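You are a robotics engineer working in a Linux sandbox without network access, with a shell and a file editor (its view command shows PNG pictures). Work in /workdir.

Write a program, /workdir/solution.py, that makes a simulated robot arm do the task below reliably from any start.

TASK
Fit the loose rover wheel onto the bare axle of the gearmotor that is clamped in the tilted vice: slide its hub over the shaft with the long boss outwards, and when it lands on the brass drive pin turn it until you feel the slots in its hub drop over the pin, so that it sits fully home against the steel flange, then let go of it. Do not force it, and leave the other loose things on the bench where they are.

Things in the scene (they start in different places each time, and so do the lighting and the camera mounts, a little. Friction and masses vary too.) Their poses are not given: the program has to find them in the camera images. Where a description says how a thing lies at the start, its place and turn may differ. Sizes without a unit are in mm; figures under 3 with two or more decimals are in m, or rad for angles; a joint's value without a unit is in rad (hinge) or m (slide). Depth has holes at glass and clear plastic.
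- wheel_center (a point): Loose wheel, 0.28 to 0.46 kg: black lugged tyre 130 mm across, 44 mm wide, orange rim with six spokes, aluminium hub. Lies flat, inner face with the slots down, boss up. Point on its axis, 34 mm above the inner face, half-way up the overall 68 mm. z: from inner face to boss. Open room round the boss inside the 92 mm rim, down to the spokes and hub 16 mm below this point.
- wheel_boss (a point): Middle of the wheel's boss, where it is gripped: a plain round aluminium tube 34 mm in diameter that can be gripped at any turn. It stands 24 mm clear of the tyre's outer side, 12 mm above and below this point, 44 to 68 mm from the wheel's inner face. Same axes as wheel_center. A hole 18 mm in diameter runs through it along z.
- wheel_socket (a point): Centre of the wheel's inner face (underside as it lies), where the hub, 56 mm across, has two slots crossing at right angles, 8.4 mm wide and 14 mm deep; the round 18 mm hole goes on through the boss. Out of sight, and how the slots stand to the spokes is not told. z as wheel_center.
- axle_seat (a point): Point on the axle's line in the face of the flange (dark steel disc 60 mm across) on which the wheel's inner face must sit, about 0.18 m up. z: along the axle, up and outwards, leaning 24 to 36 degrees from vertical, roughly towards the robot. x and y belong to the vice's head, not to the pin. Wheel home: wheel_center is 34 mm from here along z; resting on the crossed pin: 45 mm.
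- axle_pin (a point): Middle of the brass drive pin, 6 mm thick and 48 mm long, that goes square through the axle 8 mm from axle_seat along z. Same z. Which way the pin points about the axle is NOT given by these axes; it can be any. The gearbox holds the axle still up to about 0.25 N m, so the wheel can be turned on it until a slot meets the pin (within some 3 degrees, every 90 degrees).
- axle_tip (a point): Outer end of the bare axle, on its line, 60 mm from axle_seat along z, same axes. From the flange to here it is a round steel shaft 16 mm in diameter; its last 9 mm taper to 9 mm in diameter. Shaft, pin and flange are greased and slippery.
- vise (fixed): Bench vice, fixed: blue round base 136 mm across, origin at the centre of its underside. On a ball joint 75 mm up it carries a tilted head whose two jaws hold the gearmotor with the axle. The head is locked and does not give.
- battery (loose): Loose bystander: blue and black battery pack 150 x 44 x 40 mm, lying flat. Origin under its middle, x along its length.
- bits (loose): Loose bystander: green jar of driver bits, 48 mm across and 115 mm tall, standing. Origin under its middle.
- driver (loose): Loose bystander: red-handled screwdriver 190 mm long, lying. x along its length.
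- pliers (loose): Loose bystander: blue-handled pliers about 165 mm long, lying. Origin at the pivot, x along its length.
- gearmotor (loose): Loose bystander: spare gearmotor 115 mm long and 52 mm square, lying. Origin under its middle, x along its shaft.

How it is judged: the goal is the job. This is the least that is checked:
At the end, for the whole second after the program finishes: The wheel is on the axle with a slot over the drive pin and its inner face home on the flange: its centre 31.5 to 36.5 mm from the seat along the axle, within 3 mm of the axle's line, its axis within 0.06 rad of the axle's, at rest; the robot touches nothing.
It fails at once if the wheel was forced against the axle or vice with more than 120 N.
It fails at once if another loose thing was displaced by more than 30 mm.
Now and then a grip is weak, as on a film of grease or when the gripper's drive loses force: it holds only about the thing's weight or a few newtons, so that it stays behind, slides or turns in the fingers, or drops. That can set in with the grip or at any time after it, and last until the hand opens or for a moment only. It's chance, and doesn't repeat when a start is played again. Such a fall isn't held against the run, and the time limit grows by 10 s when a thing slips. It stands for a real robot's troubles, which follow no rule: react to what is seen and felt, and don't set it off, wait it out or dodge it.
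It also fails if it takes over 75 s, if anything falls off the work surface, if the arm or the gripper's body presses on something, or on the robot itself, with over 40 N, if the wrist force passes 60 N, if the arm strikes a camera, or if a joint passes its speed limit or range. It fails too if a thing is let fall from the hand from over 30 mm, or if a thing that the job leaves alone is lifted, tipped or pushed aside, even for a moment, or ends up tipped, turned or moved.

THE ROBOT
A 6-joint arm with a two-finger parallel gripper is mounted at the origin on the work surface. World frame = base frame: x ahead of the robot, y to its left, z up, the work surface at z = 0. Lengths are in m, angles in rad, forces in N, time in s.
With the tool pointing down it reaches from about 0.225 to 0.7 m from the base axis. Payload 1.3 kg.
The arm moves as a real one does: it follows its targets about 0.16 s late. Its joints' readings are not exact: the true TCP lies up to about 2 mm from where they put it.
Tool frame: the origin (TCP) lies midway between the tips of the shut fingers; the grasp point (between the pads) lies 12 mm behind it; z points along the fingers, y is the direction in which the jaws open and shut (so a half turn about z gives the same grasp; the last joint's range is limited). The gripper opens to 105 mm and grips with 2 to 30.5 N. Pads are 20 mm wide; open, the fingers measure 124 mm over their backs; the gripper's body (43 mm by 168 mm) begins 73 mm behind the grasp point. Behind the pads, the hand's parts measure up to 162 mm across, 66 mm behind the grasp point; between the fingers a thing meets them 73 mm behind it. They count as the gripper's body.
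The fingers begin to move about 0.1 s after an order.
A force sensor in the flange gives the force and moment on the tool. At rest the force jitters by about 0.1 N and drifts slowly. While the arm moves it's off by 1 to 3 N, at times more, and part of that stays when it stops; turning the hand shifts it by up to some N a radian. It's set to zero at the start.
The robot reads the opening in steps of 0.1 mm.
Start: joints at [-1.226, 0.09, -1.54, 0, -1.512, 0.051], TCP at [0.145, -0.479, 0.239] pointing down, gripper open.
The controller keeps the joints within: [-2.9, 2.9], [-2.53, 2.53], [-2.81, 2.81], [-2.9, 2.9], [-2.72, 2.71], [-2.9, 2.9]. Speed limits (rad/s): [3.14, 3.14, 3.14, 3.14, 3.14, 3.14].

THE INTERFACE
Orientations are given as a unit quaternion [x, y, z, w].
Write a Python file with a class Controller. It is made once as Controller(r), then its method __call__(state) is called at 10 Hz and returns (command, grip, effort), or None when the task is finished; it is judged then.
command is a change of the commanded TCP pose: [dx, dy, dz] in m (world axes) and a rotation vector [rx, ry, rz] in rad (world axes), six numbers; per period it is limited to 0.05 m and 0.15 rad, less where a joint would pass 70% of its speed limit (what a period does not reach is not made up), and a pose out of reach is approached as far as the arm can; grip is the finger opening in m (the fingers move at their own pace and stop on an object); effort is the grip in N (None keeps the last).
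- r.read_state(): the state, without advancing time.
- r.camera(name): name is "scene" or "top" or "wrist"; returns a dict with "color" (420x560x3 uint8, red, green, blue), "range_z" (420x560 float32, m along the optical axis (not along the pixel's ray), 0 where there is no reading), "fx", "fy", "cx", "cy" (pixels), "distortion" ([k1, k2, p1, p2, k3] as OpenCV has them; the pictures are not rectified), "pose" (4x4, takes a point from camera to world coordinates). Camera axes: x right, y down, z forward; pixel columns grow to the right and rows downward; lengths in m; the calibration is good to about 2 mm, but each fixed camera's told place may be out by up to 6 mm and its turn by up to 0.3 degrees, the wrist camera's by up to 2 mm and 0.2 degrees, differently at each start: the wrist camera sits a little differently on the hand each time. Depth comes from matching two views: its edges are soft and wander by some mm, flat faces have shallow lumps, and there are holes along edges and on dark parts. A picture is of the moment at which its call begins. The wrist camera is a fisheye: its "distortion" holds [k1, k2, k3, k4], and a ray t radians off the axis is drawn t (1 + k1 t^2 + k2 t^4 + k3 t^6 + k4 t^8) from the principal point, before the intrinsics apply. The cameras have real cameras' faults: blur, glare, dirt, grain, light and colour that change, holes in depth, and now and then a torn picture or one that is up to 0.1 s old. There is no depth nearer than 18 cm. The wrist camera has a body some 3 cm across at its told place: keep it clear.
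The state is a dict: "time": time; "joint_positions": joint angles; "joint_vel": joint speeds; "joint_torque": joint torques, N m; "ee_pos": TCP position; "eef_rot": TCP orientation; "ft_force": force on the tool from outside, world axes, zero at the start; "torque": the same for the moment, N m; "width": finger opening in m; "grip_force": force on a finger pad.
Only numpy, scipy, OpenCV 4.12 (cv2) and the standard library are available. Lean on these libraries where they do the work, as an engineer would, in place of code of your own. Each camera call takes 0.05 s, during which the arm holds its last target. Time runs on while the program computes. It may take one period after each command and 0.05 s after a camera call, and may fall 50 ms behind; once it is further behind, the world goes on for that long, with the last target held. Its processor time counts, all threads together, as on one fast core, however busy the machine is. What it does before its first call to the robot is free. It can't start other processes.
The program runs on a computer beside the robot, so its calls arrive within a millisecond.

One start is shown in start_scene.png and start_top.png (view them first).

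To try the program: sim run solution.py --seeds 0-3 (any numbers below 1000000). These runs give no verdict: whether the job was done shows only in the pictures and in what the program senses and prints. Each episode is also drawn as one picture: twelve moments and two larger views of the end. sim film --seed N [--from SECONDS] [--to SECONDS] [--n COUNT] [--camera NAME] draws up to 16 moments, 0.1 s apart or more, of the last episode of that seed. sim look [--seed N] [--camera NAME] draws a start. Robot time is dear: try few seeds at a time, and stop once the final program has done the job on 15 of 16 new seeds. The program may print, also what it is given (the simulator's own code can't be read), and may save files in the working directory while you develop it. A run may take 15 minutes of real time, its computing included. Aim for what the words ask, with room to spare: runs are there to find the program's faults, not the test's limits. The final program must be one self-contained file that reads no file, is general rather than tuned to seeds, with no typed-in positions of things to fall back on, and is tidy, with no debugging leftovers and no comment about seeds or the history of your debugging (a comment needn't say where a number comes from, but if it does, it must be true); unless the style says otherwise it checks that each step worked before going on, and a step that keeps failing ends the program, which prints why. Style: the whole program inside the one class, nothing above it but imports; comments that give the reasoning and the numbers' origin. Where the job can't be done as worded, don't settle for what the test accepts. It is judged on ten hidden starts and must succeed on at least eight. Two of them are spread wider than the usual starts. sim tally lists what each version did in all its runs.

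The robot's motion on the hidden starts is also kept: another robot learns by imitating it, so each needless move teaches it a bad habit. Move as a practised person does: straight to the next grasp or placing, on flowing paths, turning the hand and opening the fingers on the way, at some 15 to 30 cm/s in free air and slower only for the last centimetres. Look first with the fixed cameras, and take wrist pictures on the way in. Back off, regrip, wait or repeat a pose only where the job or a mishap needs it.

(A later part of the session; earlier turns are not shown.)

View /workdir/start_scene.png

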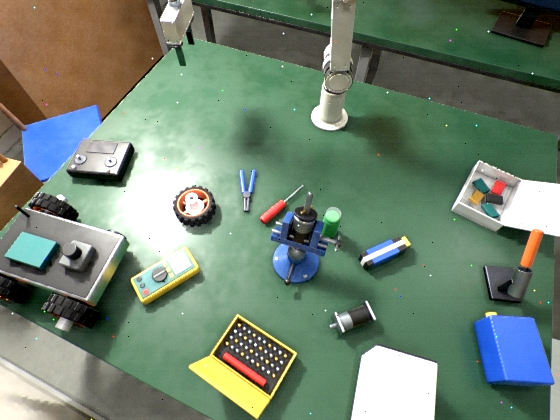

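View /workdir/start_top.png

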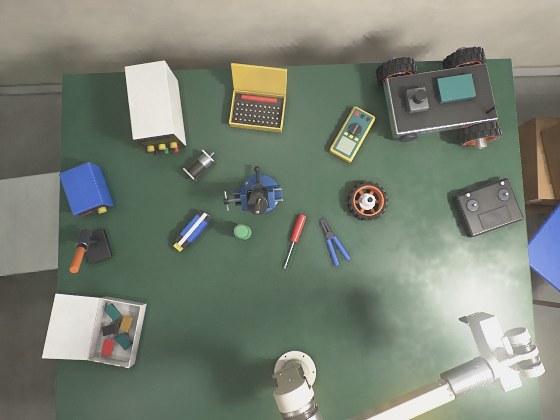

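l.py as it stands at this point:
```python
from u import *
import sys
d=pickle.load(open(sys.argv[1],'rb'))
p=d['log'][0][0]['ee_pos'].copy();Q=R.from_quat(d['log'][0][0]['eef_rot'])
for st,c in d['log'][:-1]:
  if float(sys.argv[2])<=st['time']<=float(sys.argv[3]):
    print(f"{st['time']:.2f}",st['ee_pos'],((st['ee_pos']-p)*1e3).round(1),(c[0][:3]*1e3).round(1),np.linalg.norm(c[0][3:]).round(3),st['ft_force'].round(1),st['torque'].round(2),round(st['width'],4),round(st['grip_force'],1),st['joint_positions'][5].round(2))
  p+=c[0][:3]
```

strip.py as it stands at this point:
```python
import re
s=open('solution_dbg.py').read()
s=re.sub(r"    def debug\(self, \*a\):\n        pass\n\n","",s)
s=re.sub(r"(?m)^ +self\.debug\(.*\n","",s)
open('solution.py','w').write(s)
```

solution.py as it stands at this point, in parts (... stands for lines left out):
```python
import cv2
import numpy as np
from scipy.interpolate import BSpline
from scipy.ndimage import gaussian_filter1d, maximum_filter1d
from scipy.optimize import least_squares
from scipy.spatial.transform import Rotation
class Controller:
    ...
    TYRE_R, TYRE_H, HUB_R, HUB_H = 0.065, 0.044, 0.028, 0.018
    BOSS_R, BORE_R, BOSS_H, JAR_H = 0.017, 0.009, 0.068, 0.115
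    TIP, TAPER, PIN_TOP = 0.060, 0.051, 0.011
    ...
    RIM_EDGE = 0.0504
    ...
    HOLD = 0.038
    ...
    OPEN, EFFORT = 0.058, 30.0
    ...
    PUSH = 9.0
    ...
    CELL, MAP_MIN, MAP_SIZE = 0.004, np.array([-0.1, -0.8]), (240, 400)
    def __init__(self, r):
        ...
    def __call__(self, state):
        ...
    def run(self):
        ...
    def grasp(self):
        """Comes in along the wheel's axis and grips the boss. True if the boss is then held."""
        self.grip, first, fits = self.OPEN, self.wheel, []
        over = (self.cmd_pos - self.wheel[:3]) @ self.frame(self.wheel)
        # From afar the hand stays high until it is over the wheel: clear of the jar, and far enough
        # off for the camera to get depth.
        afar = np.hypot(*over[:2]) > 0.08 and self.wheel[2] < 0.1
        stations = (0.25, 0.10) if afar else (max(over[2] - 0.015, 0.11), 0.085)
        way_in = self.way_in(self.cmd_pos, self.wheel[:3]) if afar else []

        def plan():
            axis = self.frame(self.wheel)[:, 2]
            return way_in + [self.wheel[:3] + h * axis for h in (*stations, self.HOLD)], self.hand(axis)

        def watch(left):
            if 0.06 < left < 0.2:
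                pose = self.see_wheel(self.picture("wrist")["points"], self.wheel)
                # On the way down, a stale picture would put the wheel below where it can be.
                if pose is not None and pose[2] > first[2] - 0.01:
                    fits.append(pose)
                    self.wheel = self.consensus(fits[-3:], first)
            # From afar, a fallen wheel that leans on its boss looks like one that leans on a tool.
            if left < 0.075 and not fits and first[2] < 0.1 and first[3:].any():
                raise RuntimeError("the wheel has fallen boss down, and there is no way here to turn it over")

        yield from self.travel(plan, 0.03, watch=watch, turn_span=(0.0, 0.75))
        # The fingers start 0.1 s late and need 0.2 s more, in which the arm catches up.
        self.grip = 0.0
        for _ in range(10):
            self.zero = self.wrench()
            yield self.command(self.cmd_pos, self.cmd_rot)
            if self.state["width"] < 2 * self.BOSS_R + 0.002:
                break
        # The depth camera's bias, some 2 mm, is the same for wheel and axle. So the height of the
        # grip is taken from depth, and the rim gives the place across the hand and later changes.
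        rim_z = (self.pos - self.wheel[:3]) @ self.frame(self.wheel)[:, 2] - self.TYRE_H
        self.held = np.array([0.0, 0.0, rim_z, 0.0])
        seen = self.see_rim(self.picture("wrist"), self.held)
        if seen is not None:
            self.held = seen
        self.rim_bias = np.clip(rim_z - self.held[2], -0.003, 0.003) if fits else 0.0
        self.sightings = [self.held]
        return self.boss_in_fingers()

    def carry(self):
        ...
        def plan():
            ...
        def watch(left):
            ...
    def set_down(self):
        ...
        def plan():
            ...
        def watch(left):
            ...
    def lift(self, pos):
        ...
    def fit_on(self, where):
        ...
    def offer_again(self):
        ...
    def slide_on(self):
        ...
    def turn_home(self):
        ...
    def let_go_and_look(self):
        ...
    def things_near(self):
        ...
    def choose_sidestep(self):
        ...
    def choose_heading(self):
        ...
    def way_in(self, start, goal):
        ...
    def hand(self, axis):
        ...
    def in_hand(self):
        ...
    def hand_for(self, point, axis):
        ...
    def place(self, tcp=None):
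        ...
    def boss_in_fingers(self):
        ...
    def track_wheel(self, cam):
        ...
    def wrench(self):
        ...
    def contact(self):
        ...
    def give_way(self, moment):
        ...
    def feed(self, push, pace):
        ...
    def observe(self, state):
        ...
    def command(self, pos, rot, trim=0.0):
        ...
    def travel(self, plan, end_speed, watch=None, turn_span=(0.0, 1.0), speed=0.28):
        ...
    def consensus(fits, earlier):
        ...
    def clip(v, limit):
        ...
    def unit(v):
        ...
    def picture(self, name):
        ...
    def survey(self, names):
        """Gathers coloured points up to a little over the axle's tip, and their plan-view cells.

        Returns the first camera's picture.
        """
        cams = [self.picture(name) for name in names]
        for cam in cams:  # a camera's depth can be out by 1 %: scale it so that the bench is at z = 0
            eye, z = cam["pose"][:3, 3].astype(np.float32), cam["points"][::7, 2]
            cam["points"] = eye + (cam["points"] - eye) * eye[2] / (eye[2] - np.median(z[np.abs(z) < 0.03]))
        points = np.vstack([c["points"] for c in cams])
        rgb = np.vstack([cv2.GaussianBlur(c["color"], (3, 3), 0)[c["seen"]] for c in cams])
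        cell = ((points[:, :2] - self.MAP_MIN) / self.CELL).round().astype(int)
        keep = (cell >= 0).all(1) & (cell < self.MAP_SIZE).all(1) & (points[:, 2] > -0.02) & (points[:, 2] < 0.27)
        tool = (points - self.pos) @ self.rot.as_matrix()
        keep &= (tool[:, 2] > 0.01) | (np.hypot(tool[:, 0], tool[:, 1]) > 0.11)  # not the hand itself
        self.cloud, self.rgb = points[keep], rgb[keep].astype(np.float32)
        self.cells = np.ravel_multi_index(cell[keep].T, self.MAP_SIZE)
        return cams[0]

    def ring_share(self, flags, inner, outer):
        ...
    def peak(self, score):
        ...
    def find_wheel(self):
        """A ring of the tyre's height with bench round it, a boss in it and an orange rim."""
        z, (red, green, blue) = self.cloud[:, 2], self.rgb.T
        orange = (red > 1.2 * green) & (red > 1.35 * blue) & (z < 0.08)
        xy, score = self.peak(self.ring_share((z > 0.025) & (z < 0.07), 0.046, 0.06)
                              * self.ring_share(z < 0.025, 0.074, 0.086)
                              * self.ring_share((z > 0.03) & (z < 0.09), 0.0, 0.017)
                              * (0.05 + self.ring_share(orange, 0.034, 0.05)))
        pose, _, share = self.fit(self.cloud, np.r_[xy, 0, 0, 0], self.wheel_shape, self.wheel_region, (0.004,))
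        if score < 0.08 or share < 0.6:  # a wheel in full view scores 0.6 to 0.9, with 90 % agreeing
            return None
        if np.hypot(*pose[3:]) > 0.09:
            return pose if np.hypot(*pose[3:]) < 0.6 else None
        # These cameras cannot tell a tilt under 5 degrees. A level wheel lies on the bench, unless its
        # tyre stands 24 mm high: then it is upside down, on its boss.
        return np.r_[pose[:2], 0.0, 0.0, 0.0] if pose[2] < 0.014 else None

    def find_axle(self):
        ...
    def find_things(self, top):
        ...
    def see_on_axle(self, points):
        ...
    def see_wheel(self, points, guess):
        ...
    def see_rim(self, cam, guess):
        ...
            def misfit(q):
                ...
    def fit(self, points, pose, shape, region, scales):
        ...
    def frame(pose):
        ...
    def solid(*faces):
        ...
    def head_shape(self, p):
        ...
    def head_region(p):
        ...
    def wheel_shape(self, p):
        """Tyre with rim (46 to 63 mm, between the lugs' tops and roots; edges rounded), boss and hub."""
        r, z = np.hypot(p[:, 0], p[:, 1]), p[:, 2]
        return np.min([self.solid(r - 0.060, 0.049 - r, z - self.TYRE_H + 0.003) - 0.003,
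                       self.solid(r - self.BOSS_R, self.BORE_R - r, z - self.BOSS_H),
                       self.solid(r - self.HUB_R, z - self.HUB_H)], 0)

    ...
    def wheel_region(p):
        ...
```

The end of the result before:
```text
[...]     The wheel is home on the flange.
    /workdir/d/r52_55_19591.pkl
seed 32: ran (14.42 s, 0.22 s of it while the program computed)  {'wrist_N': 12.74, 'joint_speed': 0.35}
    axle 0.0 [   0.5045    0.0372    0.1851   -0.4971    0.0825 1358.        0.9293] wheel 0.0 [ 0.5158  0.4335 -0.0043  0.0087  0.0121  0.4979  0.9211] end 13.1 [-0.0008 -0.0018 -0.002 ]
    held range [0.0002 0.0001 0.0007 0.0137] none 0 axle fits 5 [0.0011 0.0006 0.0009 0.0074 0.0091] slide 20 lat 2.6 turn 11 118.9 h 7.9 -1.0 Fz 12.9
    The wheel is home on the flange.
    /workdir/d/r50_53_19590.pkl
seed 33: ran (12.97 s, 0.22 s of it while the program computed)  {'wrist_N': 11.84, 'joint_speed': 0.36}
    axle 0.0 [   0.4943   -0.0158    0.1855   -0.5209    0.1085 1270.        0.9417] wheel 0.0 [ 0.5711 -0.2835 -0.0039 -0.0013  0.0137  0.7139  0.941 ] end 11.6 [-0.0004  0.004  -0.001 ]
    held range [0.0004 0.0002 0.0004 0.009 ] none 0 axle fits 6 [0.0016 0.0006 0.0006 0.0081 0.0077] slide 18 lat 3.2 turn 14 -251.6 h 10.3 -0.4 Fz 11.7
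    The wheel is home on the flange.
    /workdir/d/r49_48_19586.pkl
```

```bash
cd /workdir; sed -n "/^seed 30:/,/pkl/p" o.txt | grep '^    [st]' | sed -n 15,34p; python3 l.py d/r49_48*.pkl 0 7.2 | cut -c1-100
```

```text
    s 9.8 [ 0.   0.  12.1] [ 1.  -0.  12.3] [ 0.1  0.1 -0.3] [-0.   -0.   -0.02]
    s 9.9 [ 0.   0.  11.1] [ 0.8 -0.  11.2] [ 0.2 -0.7  0.3] [ 0.    0.02 -0.01]
    s 10.0 [ 0.   0.  10.1] [ 0.7 -0.  10.1] [ 0.8 -0.9 -0.9] [ 0.   -0.01 -0.01]
    s 10.1 [0.  0.  9.1] [0.7 0.  9.2] [-0.1 -0.5  2.5] [-0.01 -0.13 -0.02]
    s 10.2 [0.  0.  8.1] [0.5 0.  8.8] [ 2.7 -0.4  9.2] [ 0.08 -0.64 -0.05]
    t 10.3 [50.   8.8] [0.3 0.  8.7] [ 4.3  0.4 13.9] [ 0.09 -0.96 -0.17]
    t 10.4 [100.    8.8] [-0.1 -0.1  8.8] [ 4.7 -1.2 17.5] [-0.11 -1.04 -0.15]
    t 10.5 [150.    8.8] [-0.1 -0.   8.8] [ 7.5 -1.6 22. ] [-0.25 -1.42 -0.2 ]
    t 10.6 [200.    8.8] [-0.   0.1  8.8] [ 8.3 -0.9 23.4] [-0.23 -1.52 -0.18]
    t 10.7 [250.    8.8] [0.1 0.4 9. ] [ 7.3 -1.7 15.9] [-0.28 -1.17 -0.1 ]
    t 10.8 [300.    8.8] [0.3 0.6 9.1] [ 2.8 -0.5 10.5] [-0.26 -0.45 -0.06]
    t 10.9 [350.    8.8] [0.5 1.  9.2] [ 0.1 -0.6  6.3] [-0.17  0.01 -0.05]
    t 11.0 [397.9   8.8] [0.8 1.1 9.2] [ 0.8 -0.5  6.9] [-0.08 -0.04 -0.04]
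    t 11.1 [447.9   8.8] [0.9 1.3 9.2] [1.4 0.6 7.1] [-0.06 -0.05 -0.06]
    t 11.2 [497.9   8.9] [0.9 1.5 9.2] [ 0.1 -0.1  7. ] [-0.04 -0.07 -0.06]
    t 11.3 [547.9   9.1] [0.8 1.7 9.2] [0.5 1.1 6.3] [-0.02 -0.06 -0.04]
    t 11.4 [596.1   9.2] [0.8 1.9 9.2] [0.4 0.6 7.5] [-0.02 -0.02 -0.05]
    t 11.5 [646.1   9.2] [0.7 2.1 9.2] [1.7 0.6 6.7] [-0.02 -0.02 -0.02]
    t 11.6 [696.1   9.2] [0.6 2.2 9.2] [ 1.3 -0.2  6.7] [ 0.   -0.06 -0.02]
    t 11.7 [746.1   9.2] [0.6 2.3 9.2] [-0.1  0.1  6.8] [ 0.04 -0.14 -0.05]
0.00 [ 0.1446 -0.4779  0.2372] [0. 0. 0.] [12.3  5.6  0.6] 0.01 [0. 0. 0.] [-0.01  0.01 -0.01] 0.105
0.47 [ 0.1453 -0.4777  0.2372] [-11.6  -5.4  -0.6] [13.4  6.2  0.7] 0.029 [ 0.2 -0.5 -0.9] [-0.02  0
0.57 [ 0.1526 -0.4754  0.2384] [-17.7  -9.2  -0.1] [19.3  9.1  0.7] 0.074 [-1.7 -0.3 -0. ] [-0.01  0
0.67 [ 0.1652 -0.4702  0.24  ] [-24.4 -13.1   0.7] [22.  10.4  0.7] 0.132 [-0.2 -0.4  0.3] [-0.02  0
0.77 [ 0.182  -0.4625  0.2408] [-29.6 -15.8   0.8] [19.4  9.2  0.6] 0.134 [-0.8  0.8  0.1] [-0.01  0
0.87 [ 0.2019 -0.4532  0.2415] [-29.1 -15.7   0.9] [19.5  9.2  0.7] 0.136 [ 0.1 -1.6  0.8] [-0.01 -0
0.97 [ 0.2216 -0.4432  0.2415] [-28.9 -14.9   0.3] [19.5  8.9  0.9] 0.137 [-0.3 -1.4 -1.4] [-0.  0. 
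1.07 [ 0.2406 -0.4328  0.242 ] [-29.4 -13.3  -0.2] [19.6  8.5  0.9] 0.137 [-0.8 -0.1 -2. ] [0.   0.0
1.17 [ 0.26   -0.4236  0.2442] [-29.7 -12.6   1.1] [19.6  8.5  0.5] 0.136 [-2.2  1.1  0.7] [-0.01  0
1.27 [ 0.2795 -0.4149  0.2455] [-29.8 -12.5   2. ] [19.6  8.6  0.4] 0.136 [-1.2 -0.7  0.1] [-0.    0
1.37 [ 0.299  -0.4063  0.2462] [-29.8 -12.5   2.3] [19.5  8.7  0.5] 0.136 [ 0.1 -1.7  0.3] [ 0.    0
1.47 [ 0.3186 -0.3977  0.2467] [-29.7 -12.5   2.3] [19.5  8.7  0.5] 0.136 [-2.  -1.7 -0.9] [-0.02 -0
1.57 [ 0.3381 -0.389   0.2473] [-29.7 -12.6   2.4] [19.5  8.7  0.5] 0.135 [-0.4  0.1  1.2] [ 0.02  0
1.67 [ 0.3575 -0.3803  0.2478] [-29.7 -12.7   2.4] [19.5  8.8  0.5] 0.135 [-0.6  0.2  0.5] [ 0.    0
1.77 [ 0.377  -0.3716  0.2484] [-29.8 -12.8   2.5] [19.5  8.8  0.4] 0.135 [ 0.6 -0.1 -0.9] [-0.01 -0
1.87 [ 0.3964 -0.3629  0.249 ] [-29.8 -12.8   2.7] [19.4  8.8  0.3] 0.135 [-0.5 -1.8 -1.6] [-0.02  0
1.97 [ 0.4158 -0.3542  0.2495] [-29.8 -12.9   2.9] [19.4  8.8  0.2] 0.135 [-2.3 -1.8 -0.3] [ 0.    0
2.07 [ 0.4352 -0.3454  0.25  ] [-29.9 -13.    3.2] [19.4  8.9 -0. ] 0.135 [-1.7  0.2 -0.1] [-0.01  0
2.17 [ 0.4546 -0.3366  0.2503] [-29.9 -13.    3.6] [19.4  8.8 -1.4] 0.135 [-0.6 -3.2 -1.1] [-0.    0
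2.27 [ 0.4741 -0.3278  0.2504] [-29.8 -13.1   5.1] [19.4  8.9 -4. ] 0.137 [ 0.2 -1.6 -1.2] [ 0.01 -0
2.37 [ 0.4936 -0.319   0.2496] [-29.8 -13.2   8.3] [20.4  9.4 -9.2] 0.121 [-1.4 -3.7 -1.6] [-0.01  0
2.47 [ 0.5132 -0.3102  0.2467] [-30.6 -13.8  14.6] [ 14.6   6.7 -13.2] 0.064 [ 1.5 -4.8  0.2] [-0.02
2.57 [ 0.5323 -0.3011  0.24  ] [-26.  -11.3  21.1] [ 15.5   6.2 -23.2] 0.028 [-1.9 -0.4  0.9] [ 0.  
2.72 [ 0.5537 -0.291   0.2245] [-20.2  -7.5  28.8] [  2.8   1.1 -28.9] 0.001 [ 0.3 -2.9  0.4] [-0.  
2.87 [ 0.5697 -0.2852  0.2029] [-6.9 -2.8 36.1] [ -0.    0.1 -41.4] 0.002 [ 0.7 -0.9 -0.3] [ 0.01  0
3.02 [ 0.5775 -0.284   0.1764] [ 0.8 -1.8 51.1] [ -0.9   0.5 -34. ] 0.003 [ 2.  -1.9  0.2] [-0.02  0
3.17 [ 0.5783 -0.2835  0.1384] [ 2.6 -1.8 47.1] [ -0.6   0.2 -18.5] 0.002 [-0.7 -3.3 -0.1] [-0.01  0
3.27 [ 0.5782 -0.2834  0.1126] [ 3.1 -1.9 39.8] [ -0.5   0.3 -16.1] 0.002 [ 1.5 -2.2 -1.6] [-0.02  0
3.37 [ 0.577  -0.2829  0.0892] [ 2.5 -1.7 32.5] [ -0.2   0.1 -11.8] 0.001 [ 0.  -2.1  0.6] [ 0.    0
3.47 [ 0.5765 -0.2827  0.071 ] [ 2.1 -1.6 26.2] [-0.1  0.1 -8.1] 0.001 [ 1.1 -2.9 -0.6] [-0.   -0.01
3.57 [ 0.5761 -0.2823  0.0565] [ 1.8 -1.3 19.8] [-0.1  0.  -4.3] 0.001 [ 0.5 -1.6  0.2] [ 0.   -0.01
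3.67 [ 0.5754 -0.2818  0.0453] [ 1.3 -0.8 12.8] [ 0.1 -0.1 -0.5] 0.001 [-0.4 -2.  -1. ] [-0.    0.01
3.77 [ 0.575  -0.2815  0.0382] [ 0.7 -0.4  6.2] [0. 0. 0.] 0.0 [ 0.5 -2.6 -1. ] [ 0.01  0.02 -0.02] 
3.87 [ 0.5749 -0.2814  0.0352] [ 0.6 -0.3  3.1] [0. 0. 0.] 0.0 [ 0.9 -2.2  0.1] [-0.02  0.01 -0.01] 
3.97 [ 0.575  -0.2814  0.0343] [ 0.8 -0.3  2.3] [0. 0. 0.] 0.0 [ 0.8 -1.8 -0. ] [-0.   -0.01 -0.02] 
4.07 [ 0.5747 -0.2813  0.0341] [ 0.4 -0.2  2.1] [ 0.3 -0.2 14.4] 0.001 [-1.9 -2.3  3.1] [-0.02  0.49
4.22 [ 0.5746 -0.2813  0.0341] [  0.1   0.  -12.3] [ 0.2 -0.2 27.6] 0.001 [ 0.1 -2.7  1.5] [-0.11  0
4.37 [ 0.5699 -0.2789  0.0374] [ -4.8   2.5 -36.7] [ 1.6 -0.9 39. ] 0.006 [-0.4 -3.2 -6.3] [ 0.01  0
4.52 [ 0.5728 -0.2802  0.0662] [ -3.6   2.1 -46.8] [ 0.3 -0.3 36.8] 0.002 [ 0.6 -1.5 -3.4] [-0.03 -0
4.67 [ 0.5759 -0.2816  0.1046] [ -0.8   1.  -45.2] [-1.   0.8 35.9] 0.0 [ 1.9 -2.  -3.8] [-0.02 -0.0
4.82 [ 0.5767 -0.2819  0.1415] [  1.   -0.1 -44.3] [-5.9  6.6 34.7] 0.0 [ 1.1 -1.1 -5. ] [-0.01 -0.0
4.97 [ 0.5756 -0.2814  0.1774] [  5.9  -6.3 -43.1] [-12.1  14.1  30.7] 0.04 [-0.2 -1.4 -5.1] [-0.03 
5.12 [ 0.5701 -0.2777  0.2119] [ 12.4 -16.7 -39.3] [-17.2  20.9  24. ] 0.08 [ 2.8 -1.4 -6.3] [-0.07 
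5.27 [ 0.5606 -0.266   0.2464] [ 20.2 -25.8 -28.8] [-20.9  24.8  16. ] 0.079 [ 1.5 -2.5 -4.1] [-0.09
5.42 [ 0.5443 -0.2463  0.272 ] [ 24.7 -31.  -19.2] [-18.2  25.9  11.5] 0.072 [-0.3 -2.6 -4.5] [-0.06
5.57 [ 0.5242 -0.2222  0.2903] [ 22.8 -32.8 -12.4] [-20.3  28.5   8.7] 0.08 [ 0.7 -2.9 -3.8] [-0.04 
5.72 [ 0.5052 -0.1962  0.303 ] [ 24.1 -35.2  -8.4] [-17.1  30.1   6.4] 0.074 [ 1.5 -2.7 -3.4] [-0.06
5.87 [ 0.4855 -0.1674  0.3123] [ 21.4 -36.6  -5.5] [-15.8  32.3   1.3] 0.082 [-1.9 -4.8 -3.6] [ 0.02
6.02 [ 0.4678 -0.1376  0.319 ] [ 19.6 -39.   -0.2] [-8.9 34.  -4.6] 0.023 [-0.4 -2.8 -3.2] [-0.02  0
6.17 [ 0.4515 -0.1055  0.3207] [ 12.2 -40.9   6.2] [-3.8 29.4 -8.9] 0.003 [-1.  -2.6 -6.1] [-0.    0
6.32 [ 0.4415 -0.0723  0.3171] [  5.9 -37.2  11.5] [ -0.2  20.8 -10.4] 0.001 [-1.8 -1.9 -4.7] [ 0.06
6.47 [ 0.4368 -0.0427  0.3091] [  1.4 -28.4  13.9] [  3.2  10.  -11. ] 0.001 [-1.5 -2.2 -2.7] [ 0.09
6.62 [ 0.4359 -0.0207  0.2991] [ -2.6 -16.4  14.8] [ 3.2  1.4 -6.5] 0.001 [-1.  -1.2 -3.8] [ 0.15  0
6.77 [ 0.4378 -0.0087  0.2909] [-4.  -5.8 13.1] [ 0.5  0.3 -1.4] 0.002 [-0.7 -2.4 -4.1] [0.15 0.65 0
6.92 [ 0.4407 -0.005   0.2833] [-1.6 -2.4  6.9] [ 1.8 -0.2 -3.4] 0.001 [-1.4 -1.5 -4.9] [ 0.13  0.66
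7.02 [ 0.442  -0.0042  0.2799] [-2.1 -1.4  6.9] [ 1.7 -0.3 -2.9] 0.001 [-0.3 -2.3 -4.3] [ 0.13  0.67
7.12 [ 0.4436 -0.0039  0.2768] [-2.2 -0.8  6.7] [ 1.7 -0.4 -2.9] 0.001 [-1.5 -2.6 -4.5] [ 0.15  0.66
```

```bash
cd /workdir; python3 - <<'E'
s=open('solution_dbg.py').read()
for a,b in (("# a camera's depth can be out by 1 %: scale it so that the bench is at z = 0","# the bench can read some 10 mm high or low: scale depth to put it at z = 0"),
 ("scores 0.6 to 0.9","scores 0.5 to 0.9"),
 ("The depth camera's bias, some 2 mm, is the same for wheel and axle. So the height of the\n        # grip is","The depth camera's bias, some 2 mm, is much the same for wheel and axle. So the height of\n        # the grip is"),
 ("Tyre with rim (46 to 63 mm, between the lugs' tops and roots; edges rounded), boss and hub.","Tyre with rim (radius 46 mm to 63, a little short of the lugs' tops; edges rounded), boss, hub.")):
    assert a in s,a; s=s.replace(a,b)
open('solution_dbg.py','w').write(s)
E
python3 strip.py; . t.sh; rm -f d/r*; t c 22 "'slide',0.42,99,2,0,None"; t c2 33 "'slide',0.55,99,2,0,None"
```

```text
== c 'slide',0.42,99,2,0,None
seed 22: ran (21.92 s, 0.07 s of it while the program computed)  {'wrist_N': 14.3, 'joint_speed': 0.2}
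    axle 0.0 [   0.5854   -0.1042    0.1869   -0.4926   -0.067  1395.        0.9384] wheel 0.0 [ 0.4241 -0.2103 -0.0032  0.0139  0.0072  0.7006  0.9244] end 15.2 [ 0.0097 -0.0023 -0.0008] end 20.6 [-0.0011 -0.0012 -0.0035]
    held range [0.0001 0.     0.0005 0.0083] none 0 axle fits 5 [0.001  0.0009 0.0007 0.004  0.0054] slide 25 lat 3.9 turn 79 -885.1 h 9.2 -1.8 Fz 13.0
    At 15.2 s the wheel is on the pin, not home.
    The wheel is home on the flange.
    /workdir/d/r58_39_19691.pkl
== c2 'slide',0.55,99,2,0,None
seed 33: ran (11.56 s, 0.16 s of it while the program computed)  {'wrist_N': 5.87, 'joint_speed': 0.35}
    axle 0.0 [   0.4943   -0.0158    0.1855   -0.5209    0.1085 1270.        0.9417] wheel 0.0 [ 0.5711 -0.2835 -0.0039 -0.0013  0.0137  0.7139  0.941 ] end 10.2 [-0.0004 -0.0023  0.0013]
    held range [0.0012 0.0004 0.0174 0.0121] none 0 axle fits 6 [0.0016 0.0006 0.0005 0.0036 0.0077] slide 18 lat 3.1 turn 1 -0.5 h -0.7 -0.7 Fz 6.3
    The wheel is home on the flange.
    /workdir/d/r49_48_19726.pkl
```

```bash
cd /workdir; . t.sh; t c 22 "'slide',0.62,0.3,2,0.040,None"; grep -E '^    (s|w|end|At) ' o_c.txt | head -40; ls -t pics | head -1
```

```text
== c 'slide',0.62,0.3,2,0.040,None
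seed 22: ran (18.71 s, 0.11 s of it while the program computed)  {'wrist_N': 17.35, 'joint_speed': 0.66}
    axle 0.0 [   0.5854   -0.1042    0.1869   -0.4926   -0.067  1395.        0.9384] wheel 0.0 [ 0.4241 -0.2103 -0.0032  0.0139  0.0072  0.7006  0.9244] end 7.7 [0.0416 0.5816 0.1284] end 17.4 [-0.0013 -0.0011 -0.0007]
    held range [0.0001 0.0002 0.0044 0.0187] none 0 axle fits 5 [0.0009 0.0008 0.0005 0.0071 0.0068] slide 24 lat 5.1 turn 32 -1007.0 h 8.8 -1.8 Fz 17.0
    At 7.7 s the wheel is on the tip, not home.
    The wheel is home on the flange.
    /workdir/d/r58_39_19802.pkl
    w 1.8 [   0.4249   -0.2115    0.001     0.0012   -0.0014 2833.        0.952 ]
    w 1.9 [   0.425    -0.2121    0.001    -0.0001   -0.0006 2959.        0.9432]
    w 2.1 [   0.425    -0.2117    0.0008    0.0042    0.0004 3267.        0.9358]
    w 2.2 [   0.4255   -0.2117    0.0005   -0.0003    0.0004 3948.        0.9456]
    w 2.4 [   0.4252   -0.2121    0.0003   -0.0007    0.0007 5091.        0.9588]
    s 6.6 [ 0.   0.  60.5] [-0.1  0.  62.6] [ 0.1  0.  -0.2] [-0.01 -0.01  0.02]
    s 6.7 [ 0.  0. 58.] [-0.8  0.1 61.7] [-0.9 -0.   3.3] [-0.09  0.19  0.02]
    s 6.8 [ 0.   0.  57.6] [-1.8  0.3 60.5] [-2.  -0.3  3.5] [-0.02  0.41  0.03]
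    s 6.9 [-0.  -0.  57.2] [ 0.1  0.2 58. ] [-1.8  0.9  3.2] [-0.03  0.31  0.01]
    w 7.7 [    0.5637    -0.1227     0.2482 -2888.0005  -101.6816  2309.         0.5364]
    w 7.7 [   0.5301   -0.1205    0.241    -0.1016    0.0533 4313.        0.4492]
    w 7.7 [   0.5693   -0.1106    0.2253   -0.8798   -0.237  3808.        0.9619]
    end 7.7 [0.0416 0.5816 0.1284]
    At 7.7 s the wheel is on the tip, not home.
    w 7.8 [   0.5693   -0.1103    0.2255   -0.8804   -0.2381 4269.        0.9508]
    w 8.0 [   0.5695   -0.1103    0.2254   -0.8824   -0.2365 4826.        0.9594]
    w 8.1 [   0.5693   -0.1102    0.2251   -0.8795   -0.2408 5549.        0.966 ]
    w 8.3 [   0.5694   -0.1103    0.2247   -0.8801   -0.2399 6578.        0.9549]
    s 11.1 [ 0.   0.  60.5] [-1.1  1.1 63. ] [-1.4 -0.6 -0.3] [-0.01  0.04 -0.02]
    s 11.2 [ 0.  0. 58.] [-1.9  0.8 61.1] [-1.5 -0.   0.4] [-0.01  0.02 -0.01]
    s 11.3 [ 0.   0.  55.5] [-2.5  0.7 59. ] [-1.8  0.  -0.9] [ 0.04  0.02 -0.03]
    s 11.4 [ 0.  0. 53.] [-3.2  0.7 56.9] [-1.  -0.4 -0.1] [ 0.03  0.02 -0.02]
    s 11.5 [ 0.   0.  50.5] [-3.8  0.7 54.7] [-0.3  0.3 -0.9] [0.03 0.01 0.  ]
    s 11.6 [ 0.   0.  45.5] [-4.3  0.8 52.4] [-0.1  0.6  0.3] [-0.08 -0.19 -0.05]
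    s 11.7 [ 0.   0.  40.5] [-3.7  0.4 48.3] [ 1.6 -0.9  1.4] [-0.23 -0.53 -0.02]
    s 11.8 [ 0.1 -0.1 35.5] [-2.8  0.3 42.5] [-0.9 -0.  -0.6] [-0.1  -0.26 -0.05]
    s 11.9 [ 0.1 -0.1 30.5] [-2.6  0.4 37.3] [0.8 0.5 0.4] [-0.06 -0.31  0.  ]
    s 12.0 [ 0.1 -0.1 25.5] [-1.8  0.5 32.2] [ 2.  -0.1  1.8] [-0.09 -0.56 -0.02]
    s 12.1 [ 0.3 -0.1 20.5] [-1.5  0.5 26.9] [1.5 0.5 0.7] [-0.02 -0.53 -0.04]
    s 12.2 [ 0.4 -0.1 16.2] [-1.5  0.4 22. ] [ 1.6 -0.7  0.1] [-0.02 -0.62  0.01]
    s 12.3 [ 0.5 -0.1 14.1] [-1.3  0.4 17.6] [ 2.5 -0.3  0. ] [-0.04 -0.61  0.01]
    s 12.4 [ 0.7 -0.1 13.1] [-1.3  0.3 14.7] [3.1 0.3 0.9] [-0.02 -0.63 -0.02]
    s 12.5 [ 0.9 -0.1 12.1] [-1.3  0.3 13. ] [3.3 0.7 1.2] [ 0.02 -0.69 -0.03]
    s 12.6 [ 1.1 -0.1 11.1] [-1.3  0.3 11.9] [3.1 0.4 1.7] [-0.01 -0.71 -0.02]
    s 12.7 [ 1.3 -0.1 10.1] [-1.2  0.3 11. ] [2.6 0.5 1.4] [-0.04 -0.68 -0.03]
    s 12.8 [ 1.5 -0.1  9.1] [-1.2  0.3 10. ] [ 3.1 -0.3  1.1] [-0.04 -0.67 -0.  ]
    s 12.9 [ 1.7 -0.1  8.1] [-1.2  0.3  9.1] [ 3.1 -0.3  1.2] [-0.03 -0.6  -0.01]
    s 13.0 [ 1.8 -0.1  7.1] [-1.3  0.3  8.9] [ 4.7 -1.9  6.4] [-0.26 -0.98  0.02]
    w 17.4 [   0.587    -0.1066    0.1862   -0.4885   -0.0591 5452.        0.9666]
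    end 17.4 [-0.0013 -0.0011 -0.0007]
film_46_22.png
```

```bash
cd /workdir; sim run solution.py --seeds 100-107 | tee f1.txt
```

```text
seed 100: ran (15.92 s, 0.22 s of it while the program computed)
  peaks (forces smoothed over 0.04 s; joint_speed as a share of its limit): {'wrist_N': 14.98, 'joint_speed': 0.31}
  printed:
    The wheel is home on the flange.
seed 101: ran (16.31 s, 0.21 s of it while the program computed)
  peaks (forces smoothed over 0.04 s; joint_speed as a share of its limit): {'wrist_N': 13.35, 'joint_speed': 0.3}
  printed:
    The wheel is home on the flange.
seed 102: ran (14.17 s, 0.17 s of it while the program computed)
  peaks (forces smoothed over 0.04 s; joint_speed as a share of its limit): {'wrist_N': 14.25, 'joint_speed': 0.32}
  printed:
    The wheel is home on the flange.
seed 103: ran (14.82 s, 0.12 s of it while the program computed)
  peaks (forces smoothed over 0.04 s; joint_speed as a share of its limit): {'wrist_N': 14.48, 'joint_speed': 0.28}
  printed:
    The wheel is home on the flange.
seed 104: ran (15.21 s, 0.26 s of it while the program computed)
  peaks (forces smoothed over 0.04 s; joint_speed as a share of its limit): {'wrist_N': 13.77, 'joint_speed': 0.34}
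  printed:
    The wheel is home on the flange.
seed 105: ran (14.37 s, 0.22 s of it while the program computed)
  peaks (forces smoothed over 0.04 s; joint_speed as a share of its limit): {'wrist_N': 16.77, 'joint_speed': 0.31}
  printed:
    The wheel is home on the flange.
seed 106: ran (16.29 s, 0.14 s of it while the program computed)
  peaks (forces smoothed over 0.04 s; joint_speed as a share of its limit): {'wrist_N': 17.66, 'joint_speed': 0.34}
  printed:
    The wheel is home on the flange.
seed 107: ran (16.38 s, 0.18 s of it while the program computed)
  peaks (forces smoothed over 0.04 s; joint_speed as a share of its limit): {'wrist_N': 13.36, 'joint_speed': 0.29}
  printed:
    The wheel is home on the flange.
seed 100 drawn, picture: /workdir/pics/film_54_100.png
seed 101 drawn, picture: /workdir/pics/film_54_101.png
seed 102 drawn, picture: /workdir/pics/film_54_102.png
seed 103 drawn, picture: /workdir/pics/film_54_103.png
seed 104 drawn, picture: /workdir/pics/film_54_104.png
seed 105 drawn, picture: /workdir/pics/film_54_105.png
seed 106 drawn, picture: /workdir/pics/film_54_106.png
seed 107 drawn, picture: /workdir/pics/film_54_107.png
8 run
```

```bash
cd /workdir; sim run solution.py --seeds 108-115 | tee f2.txt; python3 - <<'E'
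import cv2,glob,numpy as np,re
F=[sorted(glob.glob(f'pics/film_*_{s}.png'))[-1] for s in range(100,116)]
I=[cv2.imread(f)[675:] for f in F]
I=[cv2.resize(np.hstack([i[150:310,230:390],cv2.resize(i[60:330,730:1030],(180,160))]),None,fx=1.25,fy=1.25) for i in I]
cv2.imwrite('a.png',np.vstack([np.hstack(I[k:k+4]) for k in range(0,16,4)]))
E
```

View /workdir/a.png

```text
seed 108: ran (12.85 s, 0.25 s of it while the program computed)
  peaks (forces smoothed over 0.04 s; joint_speed as a share of its limit): {'wrist_N': 8.67, 'joint_speed': 0.35}
  printed:
    The wheel is home on the flange.
seed 109: ran (14.4 s, 0.2 s of it while the program computed)
  peaks (forces smoothed over 0.04 s; joint_speed as a share of its limit): {'wrist_N': 9.96, 'joint_speed': 0.47}
  printed:
    The wheel is home on the flange.
seed 110: ran (14.6 s, 0.2 s of it while the program computed)
  peaks (forces smoothed over 0.04 s; joint_speed as a share of its limit): {'wrist_N': 9.07, 'joint_speed': 0.31}
  printed:
    The wheel is home on the flange.
seed 111: ran (13.93 s, 0.13 s of it while the program computed)
  peaks (forces smoothed over 0.04 s; joint_speed as a share of its limit): {'wrist_N': 14.31, 'joint_speed': 0.4}
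  printed:
    The wheel is home on the flange.
seed 112: ran (13.05 s, 0.2 s of it while the program computed)
  peaks (forces smoothed over 0.04 s; joint_speed as a share of its limit): {'wrist_N': 7.84, 'joint_speed': 0.3}
  printed:
    The wheel is home on the flange.
seed 113: ran (15.78 s, 0.13 s of it while the program computed)
  peaks (forces smoothed over 0.04 s; joint_speed as a share of its limit): {'wrist_N': 12.53, 'joint_speed': 0.31}
  printed:
    The wheel is home on the flange.
seed 114: ran (14.78 s, 0.13 s of it while the program computed)
  peaks (forces smoothed over 0.04 s; joint_speed as a share of its limit): {'wrist_N': 9.85, 'joint_speed': 0.26}
  printed:
    The wheel is home on the flange.
seed 115: ran (13.18 s, 0.13 s of it while the program computed)
  peaks (forces smoothed over 0.04 s; joint_speed as a share of its limit): {'wrist_N': 8.88, 'joint_speed': 0.35}
  printed:
    The wheel is home on the flange.
seed 108 drawn, picture: /workdir/pics/film_62_108.png
seed 109 drawn, picture: /workdir/pics/film_62_109.png
seed 110 drawn, picture: /workdir/pics/film_62_110.png
seed 111 drawn, picture: /workdir/pics/film_62_111.png
seed 112 drawn, picture: /workdir/pics/film_62_112.png
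seed 113 drawn, picture: /workdir/pics/film_62_113.png
seed 114 drawn, picture: /workdir/pics/film_62_114.png
seed 115 drawn, picture: /workdir/pics/film_62_115.png
8 run
```

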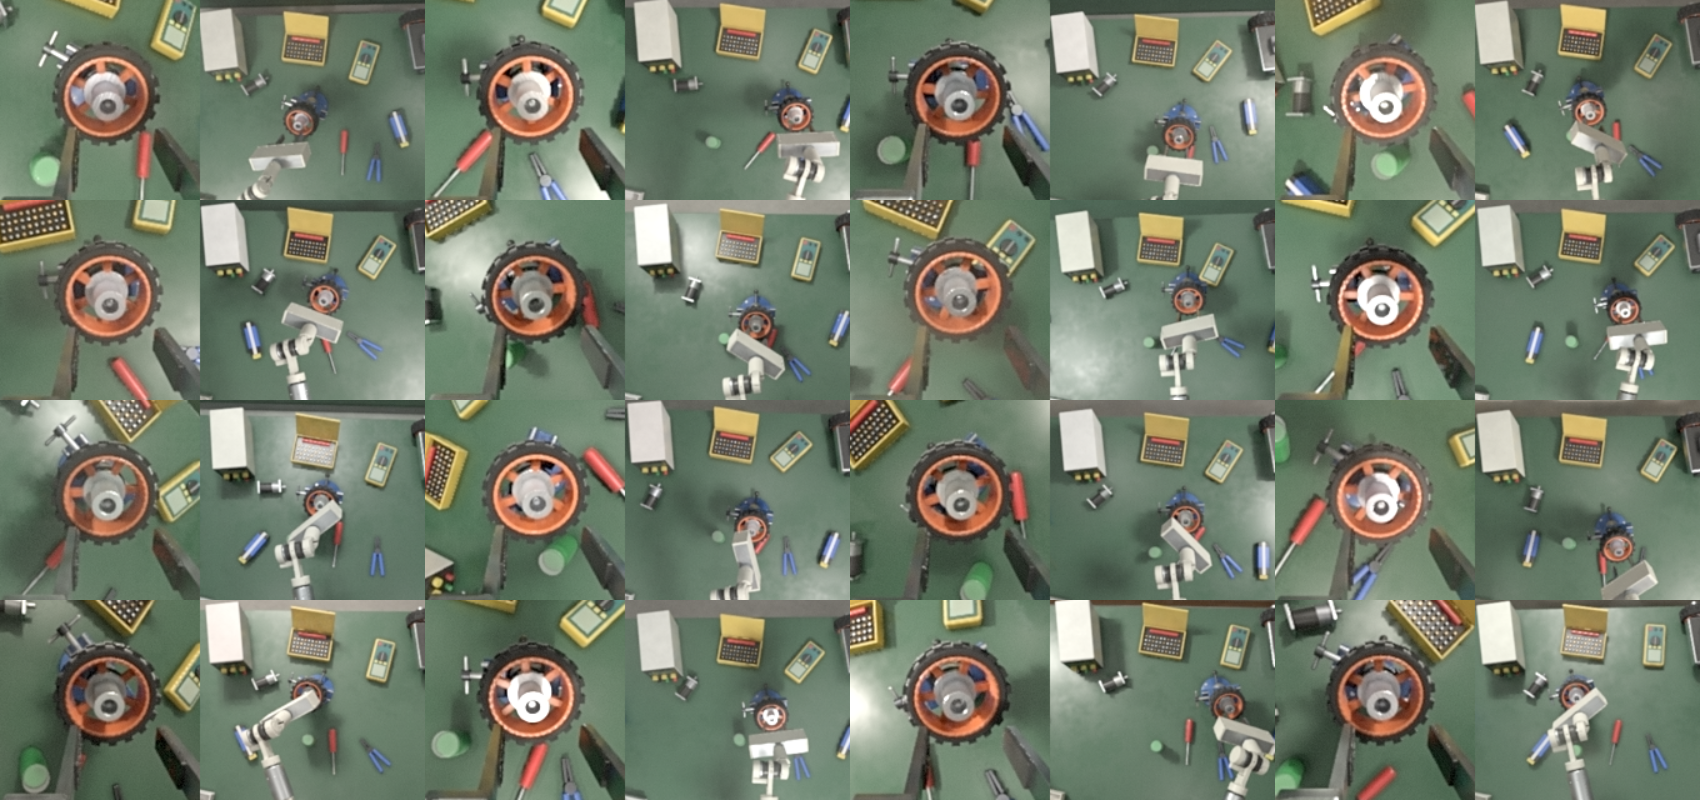

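```bash
cd /workdir; sim tally | tail -40; grep -niE 'debug|seed|open\(' solution.py; awk 'length>120{print FNR}' solution.py; sed -n 1,9p solution.py; rm -rf d dev*.py __pycache__
```

```text
versions 1-12: 32 runs
version 13, dev_a.py: 1 runs, on seeds 20; peak wrist force 31 N, highest fall 0 mm, largest shift of a thing to be left alone 0 mm
version 14, dev_e.py: 1 runs, on seeds 24; peak wrist force 15 N, highest fall 0 mm, largest shift of a thing to be left alone 0 mm
version 15, dev_b.py: 1 runs, on seeds 25; peak wrist force 51 N, highest fall 72 mm, largest shift of a thing to be left alone 168 mm
version 16, dev_c.py: 1 runs, on seeds 22; peak wrist force 14 N, highest fall 0 mm, largest shift of a thing to be left alone 0 mm
version 17, dev_a.py: 1 runs, on seeds 20; peak wrist force 14 N, highest fall 0 mm, largest shift of a thing to be left alone 0 mm
version 18, dev_f.py: 1 runs, on seeds 26; peak wrist force 8 N, highest fall 0 mm, largest shift of a thing to be left alone 0 mm
version 19, dev_g.py: 1 runs, on seeds 27; peak wrist force 5 N, highest fall 131 mm, largest shift of a thing to be left alone 148 mm
version 20, dev.py: 4 runs, on seeds 30-33; peak wrist force 22 N, highest fall 0 mm, largest shift of a thing to be left alone 0 mm
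version 21, dev_c.py: 1 runs, on seeds 22; peak wrist force 14 N, highest fall 0 mm, largest shift of a thing to be left alone 0 mm
version 22, dev_c2.py: 1 runs, on seeds 33; peak wrist force 6 N, highest fall 0 mm, largest shift of a thing to be left alone 0 mm
version 23, dev_c.py: 1 runs, on seeds 22; peak wrist force 17 N, highest fall 0 mm, largest shift of a thing to be left alone 0 mm
version 24, solution.py as it stands: 16 runs, on seeds 100-115; peak wrist force 18 N, highest fall 0 mm, largest shift of a thing to be left alone 0 mm
import cv2
import numpy as np
from scipy.interpolate import BSpline
from scipy.ndimage import gaussian_filter1d, maximum_filter1d
from scipy.optimize import least_squares
from scipy.spatial.transform import Rotation


class Controller:
```

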